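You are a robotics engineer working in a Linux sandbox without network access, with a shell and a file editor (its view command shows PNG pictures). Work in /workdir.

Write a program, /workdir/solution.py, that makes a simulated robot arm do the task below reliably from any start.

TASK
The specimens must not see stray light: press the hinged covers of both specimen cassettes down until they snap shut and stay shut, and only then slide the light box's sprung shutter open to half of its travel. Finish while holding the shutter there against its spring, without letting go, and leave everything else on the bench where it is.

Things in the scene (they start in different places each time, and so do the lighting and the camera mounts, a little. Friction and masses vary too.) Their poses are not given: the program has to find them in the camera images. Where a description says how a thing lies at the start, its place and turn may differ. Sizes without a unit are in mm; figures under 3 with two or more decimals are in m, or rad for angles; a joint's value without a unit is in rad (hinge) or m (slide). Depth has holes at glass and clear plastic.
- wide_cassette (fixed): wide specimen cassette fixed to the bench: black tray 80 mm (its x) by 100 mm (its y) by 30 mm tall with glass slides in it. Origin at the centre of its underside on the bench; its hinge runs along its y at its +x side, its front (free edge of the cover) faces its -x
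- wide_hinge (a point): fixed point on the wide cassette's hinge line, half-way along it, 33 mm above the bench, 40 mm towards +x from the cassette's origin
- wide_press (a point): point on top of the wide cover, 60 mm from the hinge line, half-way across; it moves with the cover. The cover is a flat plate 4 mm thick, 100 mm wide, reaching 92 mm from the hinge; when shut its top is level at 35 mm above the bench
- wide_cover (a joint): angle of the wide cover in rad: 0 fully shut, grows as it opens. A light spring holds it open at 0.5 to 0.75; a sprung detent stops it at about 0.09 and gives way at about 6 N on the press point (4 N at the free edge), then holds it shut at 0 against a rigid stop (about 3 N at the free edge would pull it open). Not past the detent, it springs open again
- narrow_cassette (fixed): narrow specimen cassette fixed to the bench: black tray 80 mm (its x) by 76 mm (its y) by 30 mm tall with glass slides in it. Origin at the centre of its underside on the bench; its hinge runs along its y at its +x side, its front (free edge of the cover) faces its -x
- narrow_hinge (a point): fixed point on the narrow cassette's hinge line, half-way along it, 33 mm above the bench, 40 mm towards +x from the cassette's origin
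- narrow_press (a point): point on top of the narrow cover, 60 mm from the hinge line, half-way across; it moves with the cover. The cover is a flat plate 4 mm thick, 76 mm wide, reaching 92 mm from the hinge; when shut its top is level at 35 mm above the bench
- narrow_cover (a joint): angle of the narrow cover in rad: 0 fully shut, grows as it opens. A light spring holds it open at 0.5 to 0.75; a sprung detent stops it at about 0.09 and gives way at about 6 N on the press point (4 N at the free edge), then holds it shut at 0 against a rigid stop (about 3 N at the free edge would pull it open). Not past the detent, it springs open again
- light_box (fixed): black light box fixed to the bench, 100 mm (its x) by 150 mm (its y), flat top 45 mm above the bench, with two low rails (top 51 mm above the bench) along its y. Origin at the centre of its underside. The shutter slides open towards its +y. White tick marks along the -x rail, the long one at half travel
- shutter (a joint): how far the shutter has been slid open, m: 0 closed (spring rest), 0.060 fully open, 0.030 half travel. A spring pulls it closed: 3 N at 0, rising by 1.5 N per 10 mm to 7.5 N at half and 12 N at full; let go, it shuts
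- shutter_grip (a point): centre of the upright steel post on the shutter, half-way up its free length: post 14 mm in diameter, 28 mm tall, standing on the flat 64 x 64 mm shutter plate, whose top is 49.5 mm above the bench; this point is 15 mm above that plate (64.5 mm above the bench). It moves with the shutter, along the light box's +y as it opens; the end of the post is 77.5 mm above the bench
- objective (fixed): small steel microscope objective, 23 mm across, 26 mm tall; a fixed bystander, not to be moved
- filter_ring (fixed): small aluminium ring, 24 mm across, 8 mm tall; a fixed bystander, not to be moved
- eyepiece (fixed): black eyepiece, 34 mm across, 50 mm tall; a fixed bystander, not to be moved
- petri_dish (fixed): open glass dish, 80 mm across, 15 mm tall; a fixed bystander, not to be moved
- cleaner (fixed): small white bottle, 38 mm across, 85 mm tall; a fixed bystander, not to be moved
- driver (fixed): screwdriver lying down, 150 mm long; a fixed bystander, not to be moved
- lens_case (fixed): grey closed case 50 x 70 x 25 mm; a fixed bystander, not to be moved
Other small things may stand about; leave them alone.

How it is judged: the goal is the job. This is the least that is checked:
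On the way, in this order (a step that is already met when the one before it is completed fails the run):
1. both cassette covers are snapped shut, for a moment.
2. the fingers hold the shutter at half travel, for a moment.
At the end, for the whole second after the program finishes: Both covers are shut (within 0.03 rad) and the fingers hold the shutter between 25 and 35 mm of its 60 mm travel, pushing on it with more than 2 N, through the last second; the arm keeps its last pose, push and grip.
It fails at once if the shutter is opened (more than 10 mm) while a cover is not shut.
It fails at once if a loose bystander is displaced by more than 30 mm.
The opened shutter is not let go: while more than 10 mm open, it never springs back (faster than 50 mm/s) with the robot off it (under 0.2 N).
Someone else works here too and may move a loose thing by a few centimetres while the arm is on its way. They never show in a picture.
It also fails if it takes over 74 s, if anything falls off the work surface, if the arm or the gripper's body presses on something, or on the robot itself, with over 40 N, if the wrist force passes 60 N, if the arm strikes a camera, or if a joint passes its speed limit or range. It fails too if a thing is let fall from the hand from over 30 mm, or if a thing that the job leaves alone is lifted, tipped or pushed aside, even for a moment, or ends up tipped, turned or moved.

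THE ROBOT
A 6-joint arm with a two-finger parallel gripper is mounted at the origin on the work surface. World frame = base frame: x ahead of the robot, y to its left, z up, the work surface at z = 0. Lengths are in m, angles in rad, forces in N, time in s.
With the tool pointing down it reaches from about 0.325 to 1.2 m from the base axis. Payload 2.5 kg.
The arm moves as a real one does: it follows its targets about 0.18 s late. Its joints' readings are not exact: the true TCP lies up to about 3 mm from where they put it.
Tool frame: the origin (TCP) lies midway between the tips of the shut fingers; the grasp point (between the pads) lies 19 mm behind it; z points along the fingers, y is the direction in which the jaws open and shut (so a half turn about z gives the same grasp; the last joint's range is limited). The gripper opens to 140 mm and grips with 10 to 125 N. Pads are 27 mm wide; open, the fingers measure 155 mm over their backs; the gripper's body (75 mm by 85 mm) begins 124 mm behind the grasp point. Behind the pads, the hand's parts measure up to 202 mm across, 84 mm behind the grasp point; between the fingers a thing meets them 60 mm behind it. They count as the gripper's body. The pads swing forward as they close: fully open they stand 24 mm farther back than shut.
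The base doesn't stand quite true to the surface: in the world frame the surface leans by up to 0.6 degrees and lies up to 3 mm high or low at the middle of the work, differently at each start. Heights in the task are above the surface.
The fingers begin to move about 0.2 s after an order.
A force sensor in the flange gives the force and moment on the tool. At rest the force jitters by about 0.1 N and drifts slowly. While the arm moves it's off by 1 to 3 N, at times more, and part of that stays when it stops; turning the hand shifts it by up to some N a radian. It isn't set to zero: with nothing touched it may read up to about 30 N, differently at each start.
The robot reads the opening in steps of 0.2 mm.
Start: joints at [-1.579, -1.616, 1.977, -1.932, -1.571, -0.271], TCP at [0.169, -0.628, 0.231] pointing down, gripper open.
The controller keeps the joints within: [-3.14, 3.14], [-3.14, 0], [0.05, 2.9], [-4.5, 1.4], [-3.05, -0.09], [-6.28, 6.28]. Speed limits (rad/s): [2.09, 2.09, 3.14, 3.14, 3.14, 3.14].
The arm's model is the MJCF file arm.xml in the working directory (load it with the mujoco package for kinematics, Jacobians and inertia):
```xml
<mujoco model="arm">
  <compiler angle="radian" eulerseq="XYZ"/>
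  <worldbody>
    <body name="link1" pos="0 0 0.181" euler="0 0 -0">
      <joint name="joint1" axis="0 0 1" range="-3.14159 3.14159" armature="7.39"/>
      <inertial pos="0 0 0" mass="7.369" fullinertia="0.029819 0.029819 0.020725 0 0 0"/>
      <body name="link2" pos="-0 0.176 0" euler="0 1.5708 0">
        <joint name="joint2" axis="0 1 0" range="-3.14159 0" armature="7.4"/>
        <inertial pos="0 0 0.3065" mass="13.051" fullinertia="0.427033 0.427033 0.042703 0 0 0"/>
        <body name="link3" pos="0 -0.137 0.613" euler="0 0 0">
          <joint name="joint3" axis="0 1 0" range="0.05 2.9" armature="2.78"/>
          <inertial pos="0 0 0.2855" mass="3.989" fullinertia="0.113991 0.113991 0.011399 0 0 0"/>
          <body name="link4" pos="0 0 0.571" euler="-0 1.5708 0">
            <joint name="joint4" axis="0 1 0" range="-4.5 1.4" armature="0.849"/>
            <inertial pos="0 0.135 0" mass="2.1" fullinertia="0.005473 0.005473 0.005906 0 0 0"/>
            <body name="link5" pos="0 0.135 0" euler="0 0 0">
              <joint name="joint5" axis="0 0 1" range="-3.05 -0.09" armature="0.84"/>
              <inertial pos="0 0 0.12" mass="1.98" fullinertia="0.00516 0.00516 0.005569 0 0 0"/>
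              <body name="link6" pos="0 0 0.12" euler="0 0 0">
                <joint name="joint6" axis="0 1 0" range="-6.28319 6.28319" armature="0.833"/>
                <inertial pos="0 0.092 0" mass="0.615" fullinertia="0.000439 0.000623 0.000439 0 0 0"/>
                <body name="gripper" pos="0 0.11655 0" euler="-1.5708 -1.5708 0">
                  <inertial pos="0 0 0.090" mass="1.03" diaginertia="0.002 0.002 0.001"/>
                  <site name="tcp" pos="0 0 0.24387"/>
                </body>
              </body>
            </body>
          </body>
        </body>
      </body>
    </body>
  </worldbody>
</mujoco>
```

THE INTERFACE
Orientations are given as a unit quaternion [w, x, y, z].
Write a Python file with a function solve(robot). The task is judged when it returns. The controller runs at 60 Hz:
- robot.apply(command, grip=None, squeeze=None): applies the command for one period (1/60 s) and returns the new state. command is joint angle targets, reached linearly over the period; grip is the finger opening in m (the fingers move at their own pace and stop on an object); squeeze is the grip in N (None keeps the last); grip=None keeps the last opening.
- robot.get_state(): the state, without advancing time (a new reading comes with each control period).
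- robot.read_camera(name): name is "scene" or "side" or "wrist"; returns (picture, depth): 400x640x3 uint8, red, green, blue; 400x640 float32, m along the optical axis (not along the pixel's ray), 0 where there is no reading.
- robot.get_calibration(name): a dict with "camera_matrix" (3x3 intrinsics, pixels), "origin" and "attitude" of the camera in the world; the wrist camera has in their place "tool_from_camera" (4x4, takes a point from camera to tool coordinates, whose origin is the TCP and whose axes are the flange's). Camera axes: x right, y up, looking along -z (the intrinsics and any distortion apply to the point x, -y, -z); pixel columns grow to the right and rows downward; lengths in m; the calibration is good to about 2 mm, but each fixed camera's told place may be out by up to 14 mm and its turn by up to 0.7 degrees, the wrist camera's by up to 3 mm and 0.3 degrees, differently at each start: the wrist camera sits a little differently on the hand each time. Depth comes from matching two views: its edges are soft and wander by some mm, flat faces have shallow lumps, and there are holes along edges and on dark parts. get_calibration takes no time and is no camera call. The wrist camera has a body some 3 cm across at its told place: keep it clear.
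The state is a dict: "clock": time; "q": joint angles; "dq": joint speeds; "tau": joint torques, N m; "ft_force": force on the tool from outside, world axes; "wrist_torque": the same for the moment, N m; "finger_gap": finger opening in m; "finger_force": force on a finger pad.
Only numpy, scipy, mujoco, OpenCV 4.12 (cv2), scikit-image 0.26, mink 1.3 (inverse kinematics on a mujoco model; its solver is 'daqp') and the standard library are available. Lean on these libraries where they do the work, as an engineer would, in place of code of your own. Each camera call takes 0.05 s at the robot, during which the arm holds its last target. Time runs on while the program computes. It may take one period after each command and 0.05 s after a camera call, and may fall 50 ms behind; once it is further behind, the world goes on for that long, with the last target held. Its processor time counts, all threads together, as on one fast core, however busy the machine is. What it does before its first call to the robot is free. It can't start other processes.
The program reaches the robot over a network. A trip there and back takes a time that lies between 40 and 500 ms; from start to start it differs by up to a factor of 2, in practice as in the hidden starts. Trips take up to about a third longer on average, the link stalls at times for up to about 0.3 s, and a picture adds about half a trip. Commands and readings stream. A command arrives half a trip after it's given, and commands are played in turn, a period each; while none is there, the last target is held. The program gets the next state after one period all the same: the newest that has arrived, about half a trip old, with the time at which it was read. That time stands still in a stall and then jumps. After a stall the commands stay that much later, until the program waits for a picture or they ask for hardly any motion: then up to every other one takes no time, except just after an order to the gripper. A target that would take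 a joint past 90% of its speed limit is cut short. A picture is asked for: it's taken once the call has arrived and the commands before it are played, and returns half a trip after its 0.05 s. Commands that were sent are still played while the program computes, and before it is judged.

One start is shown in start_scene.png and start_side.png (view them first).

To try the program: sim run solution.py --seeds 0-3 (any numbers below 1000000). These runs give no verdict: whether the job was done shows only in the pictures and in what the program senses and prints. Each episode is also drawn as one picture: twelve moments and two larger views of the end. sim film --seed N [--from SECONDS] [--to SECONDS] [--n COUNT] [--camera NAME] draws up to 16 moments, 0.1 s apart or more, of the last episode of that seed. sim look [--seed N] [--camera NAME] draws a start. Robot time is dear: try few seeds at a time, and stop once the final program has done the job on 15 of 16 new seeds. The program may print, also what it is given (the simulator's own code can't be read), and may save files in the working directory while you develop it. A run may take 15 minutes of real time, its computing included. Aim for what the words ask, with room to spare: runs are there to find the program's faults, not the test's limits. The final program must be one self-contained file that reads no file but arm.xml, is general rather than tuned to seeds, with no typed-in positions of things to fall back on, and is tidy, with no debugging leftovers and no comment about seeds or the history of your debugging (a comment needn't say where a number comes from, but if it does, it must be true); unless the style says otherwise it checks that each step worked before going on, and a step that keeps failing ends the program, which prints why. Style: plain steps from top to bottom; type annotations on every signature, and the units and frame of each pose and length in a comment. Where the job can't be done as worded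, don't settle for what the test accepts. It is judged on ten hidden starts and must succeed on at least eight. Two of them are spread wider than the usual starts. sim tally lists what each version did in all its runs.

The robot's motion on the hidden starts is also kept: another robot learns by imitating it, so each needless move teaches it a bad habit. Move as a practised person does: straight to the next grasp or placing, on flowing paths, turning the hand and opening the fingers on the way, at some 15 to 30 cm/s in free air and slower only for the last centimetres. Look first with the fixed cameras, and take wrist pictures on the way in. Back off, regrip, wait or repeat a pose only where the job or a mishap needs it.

View /workdir/start_scene.png

View /workdir/start_side.png

```bash
cd /workdir; ls -la; sim --help; sim run --help; sim look --help; sim film --help; nproc; python -V
```

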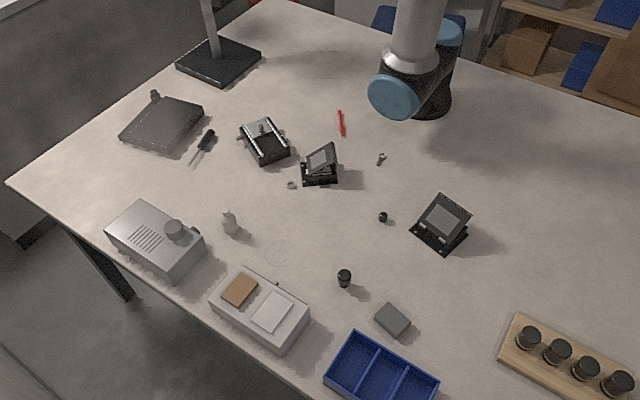

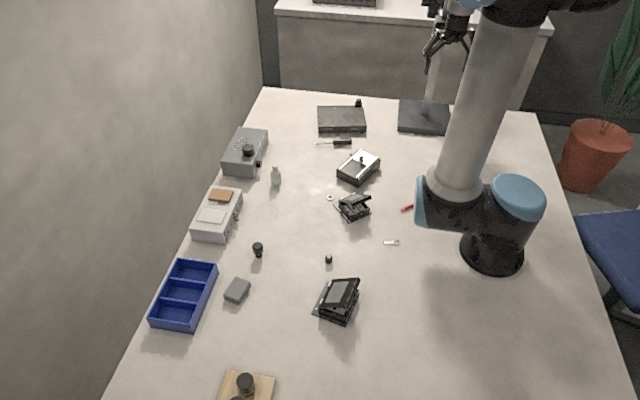

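```text
total 728
drwxr-xr-x  3 agent agent   4096 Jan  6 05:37 .
drwxr-xr-x 23 root  root    4096 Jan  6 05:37 ..
-rw-r--r--  1 agent agent   1916 Jan  1  1970 arm.xml
drwxr-xr-x  2 agent agent   4096 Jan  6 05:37 pics
-rw-r--r--  1 agent agent 389482 Jan  1  1970 start_scene.png
-rw-r--r--  1 agent agent 333554 Jan  1  1970 start_side.png
usage: sim [-h] {run,look,film,tally} ...

positional arguments:
  {run,look,film,tally}

options:
  -h, --help            show this help message and exit
usage: sim run [-h] [--seeds SEEDS] [--film] program

positional arguments:
  program

options:
  -h, --help     show this help message and exit
  --seeds SEEDS
  --film
usage: sim look [-h] [--seed SEED] [--camera CAMERA]

options:
  -h, --help       show this help message and exit
  --seed SEED
  --camera CAMERA
usage: sim film [-h] [--seed SEED] [--from START] [--to STOP] [--n N]
                [--camera CAMERA]

options:
  -h, --help       show this help message and exit
  --seed SEED
  --from START
  --to STOP
  --n N
  --camera CAMERA
4
Python 3.13.15
```

```bash
cd /workdir; mkdir -p data; cat > cap.py <<'E'
import numpy as np, pickle, time, os
def solve(robot):
    d={}
    s=robot.get_state(); d['state']=s
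    for n in ('scene','side','wrist'):
        d[n]=robot.read_camera(n)+(robot.get_calibration(n),)
        print(n, robot.get_state()['clock'], d[n][2])
    print(s)
    k=int(abs(d['scene'][2]['origin'][0])*1e7)%100000
    print('key',k)
    pickle.dump(d,open(f'data/cap_{k}.pkl','wb'))
E
sim run cap.py --seeds 0-5; ls data pics; sim tally
```

```text
seed 0: ran (1.92 s)
  peaks (forces smoothed over 0.04 s; joint_speed as a share of its limit): {'wrist_N': 0.03, 'joint_speed': 0.0}
  printed:
    scene 0.1417 {'camera_matrix': array([[449.79062521,   0.        , 322.89356585],
           [  0.        , 449.79062521, 198.63040016],
           [  0.        ,   0.        ,   1.        ]]), 'origin': array([1.11503515, 0.37822393, 1.00261335]), 'attitude': array([0.42354162, 0.15126356, 0.28121729, 0.84773148])}
    side 0.3667 {'camera_matrix': array([[416.15242487,   0.        , 318.78431714],
           [  0.        , 416.15242487, 204.04251926],
           [  0.        ,   0.        ,   1.        ]]), 'origin': array([0.41191068, 0.87237309, 0.98599498]), 'attitude': array([-0.08373734, -0.02437024,  0.38300237,  0.9196213 ])}
    wrist 0.5667 {'camera_matrix': array([[292.88922318,   0.        , 319.27411699],
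           [  0.        , 292.88922318, 200.02564852],
           [  0.        ,   0.        ,   1.        ]]), 'tool_from_camera': array([[ 3.04119010e-04,  9.67775991e-01,  2.51812508e-01,
             8.73367349e-02],
           [ 9.99999678e-01, -4.81492167e-04,  6.42770483e-04,
            -1.46467362e-03],
           [ 7.43303592e-04,  2.51812231e-01, -9.67775825e-01,
            -2.23732910e-01],
           [ 0.00000000e+00,  0.00000000e+00,  0.00000000e+00,
             1.00000000e+00]])}
    {'clock': 0.0, 'q': array([-1.57900865, -1.61630463,  1.97741653, -1.93189661, -1.57079993,
           -0.27102244]), 'dq': array([ 0.00044882, -0.00017675, -0.00088044, -0.0001978 , -0.00037907,
           -0.00011548]), 'tau': array([-1.52488216e-01, -3.96411989e+01, -4.48245889e+01, -4.30975383e+00,
           -3.29496681e-03,  8.90301160e-03]), 'ft_force': array([  4.80360703,   9.19126365, -15.39273351]), 'wrist_torque': array([ 0.31838455, -0.01623009,  0.09077561]), 'finger_force': 0.0, 'finger_gap': 0.13992}
    key 50351
seed 1: ran (1.91 s)
  peaks (forces smoothed over 0.04 s; joint_speed as a share of its limit): {'wrist_N': 0.02, 'joint_speed': 0.0}
  printed:
    scene 0.15 {'camera_matrix': array([[449.79062521,   0.        , 322.89356585],
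           [  0.        , 449.79062521, 198.63040016],
           [  0.        ,   0.        ,   1.        ]]), 'origin': array([1.12896542, 0.36524005, 0.94655768]), 'attitude': array([0.43750609, 0.15599533, 0.28505394, 0.83844984])}
    side 0.3417 {'camera_matrix': array([[416.15242487,   0.        , 318.78431714],
           [  0.        , 416.15242487, 204.04251926],
           [  0.        ,   0.        ,   1.        ]]), 'origin': array([0.41976241, 0.89188905, 0.99407006]), 'attitude': array([-0.06229751, -0.02814076,  0.38454827,  0.92057034])}
    wrist 0.5667 {'camera_matrix': array([[292.88922318,   0.        , 319.27411699],
           [  0.        , 292.88922318, 200.02564852],
           [  0.        ,   0.        ,   1.        ]]), 'tool_from_camera': array([[ 3.04119010e-04,  9.67775991e-01,  2.51812508e-01,
             8.73367654e-02],
           [ 9.99999678e-01, -4.81492167e-04,  6.42770483e-04,
            -1.46504013e-03],
           [ 7.43303592e-04,  2.51812231e-01, -9.67775825e-01,
            -2.23731382e-01],
           [ 0.00000000e+00,  0.00000000e+00,  0.00000000e+00,
             1.00000000e+00]])}
    {'clock': 0.0, 'q': array([-1.57899818, -1.61629497,  1.97740193, -1.93190736, -1.57079693,
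           -0.27099468]), 'dq': array([-0.00017306,  0.00011731, -0.00100083,  0.0005736 ,  0.00082679,
            0.000716  ]), 'tau': array([ 3.85282797e-01, -4.01656173e+01, -4.47038842e+01, -4.29218863e+00,
            4.02645309e-02,  2.07954467e-02]), 'ft_force': array([ 1.35732974, -8.79172413, -3.9700184 ]), 'wrist_torque': array([ 0.03253602, -0.00150749,  0.03032485]), 'finger_force': 0.0, 'finger_gap': 0.13992}
    key 89654
seed 2: ran (1.91 s)
  peaks (forces smoothed over 0.04 s; joint_speed as a share of its limit): {'wrist_N': 0.02, 'joint_speed': 0.0}
  printed:
    scene 0.225 {'camera_matrix': array([[449.79062521,   0.        , 322.89356585],
           [  0.        , 449.79062521, 198.63040016],
           [  0.        ,   0.        ,   1.        ]]), 'origin': array([1.12987893, 0.38961994, 0.97895364]), 'attitude': array([0.42852899, 0.14387123, 0.28888564, 0.8439248 ])}
    side 0.4 {'camera_matrix': array([[416.15242487,   0.        , 318.78431714],
           [  0.        , 416.15242487, 204.04251926],
           [  0.        ,   0.        ,   1.        ]]), 'origin': array([0.40822734, 0.89313091, 1.02240401]), 'attitude': array([-0.08118211, -0.03665737,  0.37947497,  0.92090415])}
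    wrist 0.5667 {'camera_matrix': array([[292.88922318,   0.        , 319.27411699],
           [  0.        , 292.88922318, 200.02564852],
           [  0.        ,   0.        ,   1.        ]]), 'tool_from_camera': array([[ 3.04119010e-04,  9.67775991e-01,  2.51812508e-01,
             8.73393908e-02],
           [ 9.99999678e-01, -4.81492167e-04,  6.42770483e-04,
            -1.47516661e-03],
           [ 7.43303592e-04,  2.51812231e-01, -9.67775825e-01,
            -2.23724995e-01],
           [ 0.00000000e+00,  0.00000000e+00,  0.00000000e+00,
             1.00000000e+00]])}
    {'clock': 0.0, 'q': array([-1.57898392, -1.61629467,  1.97740861, -1.93189769, -1.57080848,
           -0.27098633]), 'dq': array([-8.77950458e-04,  9.03295416e-05,  3.28150820e-04, -1.57516110e-04,
            6.91973565e-04, -5.48005035e-04]), 'tau': array([-2.76143904e-01, -3.95801822e+01, -4.48498276e+01, -4.31369703e+00,
           -5.90915115e-03, -1.60785894e-02]), 'ft_force': array([ -0.35952224,  -3.3260021 , -13.21745845]), 'wrist_torque': array([ 0.05968041, -0.20109746,  0.05050954]), 'finger_force': 0.0, 'finger_gap': 0.13992}
    key 98789
seed 3: ran (2.0 s)
  peaks (forces smoothed over 0.04 s; joint_speed as a share of its limit): {'wrist_N': 0.03, 'joint_speed': 0.0}
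  printed:
    scene 0.1667 {'camera_matrix': array([[449.79062521,   0.        , 322.89356585],
           [  0.        , 449.79062521, 198.63040016],
           [  0.        ,   0.        ,   1.        ]]), 'origin': array([1.12370372, 0.37994665, 0.98200997]), 'attitude': array([0.43129232, 0.13975326, 0.28719122, 0.84378739])}
    side 0.3917 {'camera_matrix': array([[416.15242487,   0.        , 318.78431714],
           [  0.        , 416.15242487, 204.04251926],
           [  0.        ,   0.        ,   1.        ]]), 'origin': array([0.38135996, 0.9065435 , 0.98144482]), 'attitude': array([-0.07390816, -0.03463188,  0.4013346 ,  0.91228765])}
    wrist 0.65 {'camera_matrix': array([[292.88922318,   0.        , 319.27411699],
           [  0.        , 292.88922318, 200.02564852],
           [  0.        ,   0.        ,   1.        ]]), 'tool_from_camera': array([[ 3.04119010e-04,  9.67775991e-01,  2.51812508e-01,
             8.73377884e-02],
           [ 9.99999678e-01, -4.81492167e-04,  6.42770483e-04,
            -1.46831844e-03],
           [ 7.43303592e-04,  2.51812231e-01, -9.67775825e-01,
            -2.23732582e-01],
           [ 0.00000000e+00,  0.00000000e+00,  0.00000000e+00,
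             1.00000000e+00]])}
    {'clock': 0.0, 'q': array([-1.57899426, -1.6162965 ,  1.97739806, -1.93189895, -1.57078274,
           -0.27100023]), 'dq': array([-5.11609873e-04,  2.75414309e-04,  3.04718799e-04,  3.50830494e-04,
           -3.53661043e-04,  1.64513866e-05]), 'tau': array([-4.88450023e-01, -3.99314601e+01, -4.47823471e+01, -4.27888540e+00,
           -1.46339435e-02, -3.21221623e-03]), 'ft_force': array([4.34727333, 0.01058819, 0.4608037 ]), 'wrist_torque': array([-0.01195989, -0.0542892 ,  0.04244849]), 'finger_force': 0.0, 'finger_gap': 0.13992}
    key 37037
seed 4: ran (1.89 s)
  peaks (forces smoothed over 0.04 s; joint_speed as a share of its limit): {'wrist_N': 0.03, 'joint_speed': 0.0}
  printed:
    scene 0.1583 {'camera_matrix': array([[449.79062521,   0.        , 322.89356585],
           [  0.        , 449.79062521, 198.63040016],
           [  0.        ,   0.        ,   1.        ]]), 'origin': array([1.13592491, 0.40716037, 0.98267402]), 'attitude': array([0.43561129, 0.15551488, 0.29892833, 0.83468544])}
    side 0.3333 {'camera_matrix': array([[416.15242487,   0.        , 318.78431714],
           [  0.        , 416.15242487, 204.04251926],
           [  0.        ,   0.        ,   1.        ]]), 'origin': array([0.43273097, 0.86322892, 1.01047287]), 'attitude': array([-0.06074462, -0.01701217,  0.37894581,  0.92326635])}
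    wrist 0.5417 {'camera_matrix': array([[292.88922318,   0.        , 319.27411699],
           [  0.        , 292.88922318, 200.02564852],
           [  0.        ,   0.        ,   1.        ]]), 'tool_from_camera': array([[ 3.04119010e-04,  9.67775991e-01,  2.51812508e-01,
             8.73357574e-02],
           [ 9.99999678e-01, -4.81492167e-04,  6.42770483e-04,
            -1.46154865e-03],
           [ 7.43303592e-04,  2.51812231e-01, -9.67775825e-01,
            -2.23731808e-01],
           [ 0.00000000e+00,  0.00000000e+00,  0.00000000e+00,
             1.00000000e+00]])}
    {'clock': 0.0, 'q': array([-1.57899575, -1.61629453,  1.97740569, -1.93189051, -1.5707947 ,
           -0.27100106]), 'dq': array([ 0.00036692,  0.00040495, -0.00052788, -0.00038409, -0.00046539,
            0.00011147]), 'tau': array([ 3.20247041e-01, -4.02961443e+01, -4.47017163e+01, -4.28411723e+00,
           -7.99857930e-03, -1.20297172e-02]), 'ft_force': array([-10.85121557,  -0.93310686,  -3.26765322]), 'wrist_torque': array([-0.05022758,  0.29855572,  0.09845523]), 'finger_force': 0.0, 'finger_gap': 0.13992}
    key 59249
seed 5: ran (2.06 s)
  peaks (forces smoothed over 0.04 s; joint_speed as a share of its limit): {'wrist_N': 0.05, 'joint_speed': 0.0}
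  printed:
    scene 0.1167 {'camera_matrix': array([[449.79062521,   0.        , 322.89356585],
           [  0.        , 449.79062521, 198.63040016],
           [  0.        ,   0.        ,   1.        ]]), 'origin': array([1.12518724, 0.36821624, 0.98279113]), 'attitude': array([0.41071778, 0.14949267, 0.28543185, 0.85293112])}
    side 0.5083 {'camera_matrix': array([[416.15242487,   0.        , 318.78431714],
           [  0.        , 416.15242487, 204.04251926],
           [  0.        ,   0.        ,   1.        ]]), 'origin': array([0.39034408, 0.87859721, 1.01054878]), 'attitude': array([-0.06449046, -0.03933738,  0.38389866,  0.92028005])}
    wrist 0.7083 {'camera_matrix': array([[292.88922318,   0.        , 319.27411699],
           [  0.        , 292.88922318, 200.02564852],
           [  0.        ,   0.        ,   1.        ]]), 'tool_from_camera': array([[ 3.04119010e-04,  9.67775991e-01,  2.51812508e-01,
             8.73395111e-02],
           [ 9.99999678e-01, -4.81492167e-04,  6.42770483e-04,
            -1.47533459e-03],
           [ 7.43303592e-04,  2.51812231e-01, -9.67775825e-01,
            -2.23726344e-01],
           [ 0.00000000e+00,  0.00000000e+00,  0.00000000e+00,
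             1.00000000e+00]])}
    {'clock': 0.0, 'q': array([-1.57899339, -1.61630569,  1.97740282, -1.93191473, -1.57079275,
           -0.27101419]), 'dq': array([ 1.78803460e-04,  7.04215995e-04,  9.58952143e-05, -7.70269217e-04,
            6.00961806e-04,  6.51494076e-05]), 'tau': array([-2.54747195e-01, -3.95051372e+01, -4.49041385e+01, -4.29800734e+00,
           -2.72078126e-02,  1.05432588e-02]), 'ft_force': array([  2.08609342, -10.8045172 ,  -2.11882145]), 'wrist_torque': array([-0.74312895, -0.07766398, -0.34665946]), 'finger_force': 0.0, 'finger_gap': 0.13992}
    key 51872
6 run
data:
cap_37037.pkl
cap_50351.pkl
cap_51872.pkl
cap_59249.pkl
cap_89654.pkl
cap_98789.pkl

pics:
version 1, cap.py: 6 runs, on seeds 0-5; peak wrist force 0 N, highest fall 0 mm, largest shift of a thing to be left alone 0 mm
The program as it stands hasn't run.
```

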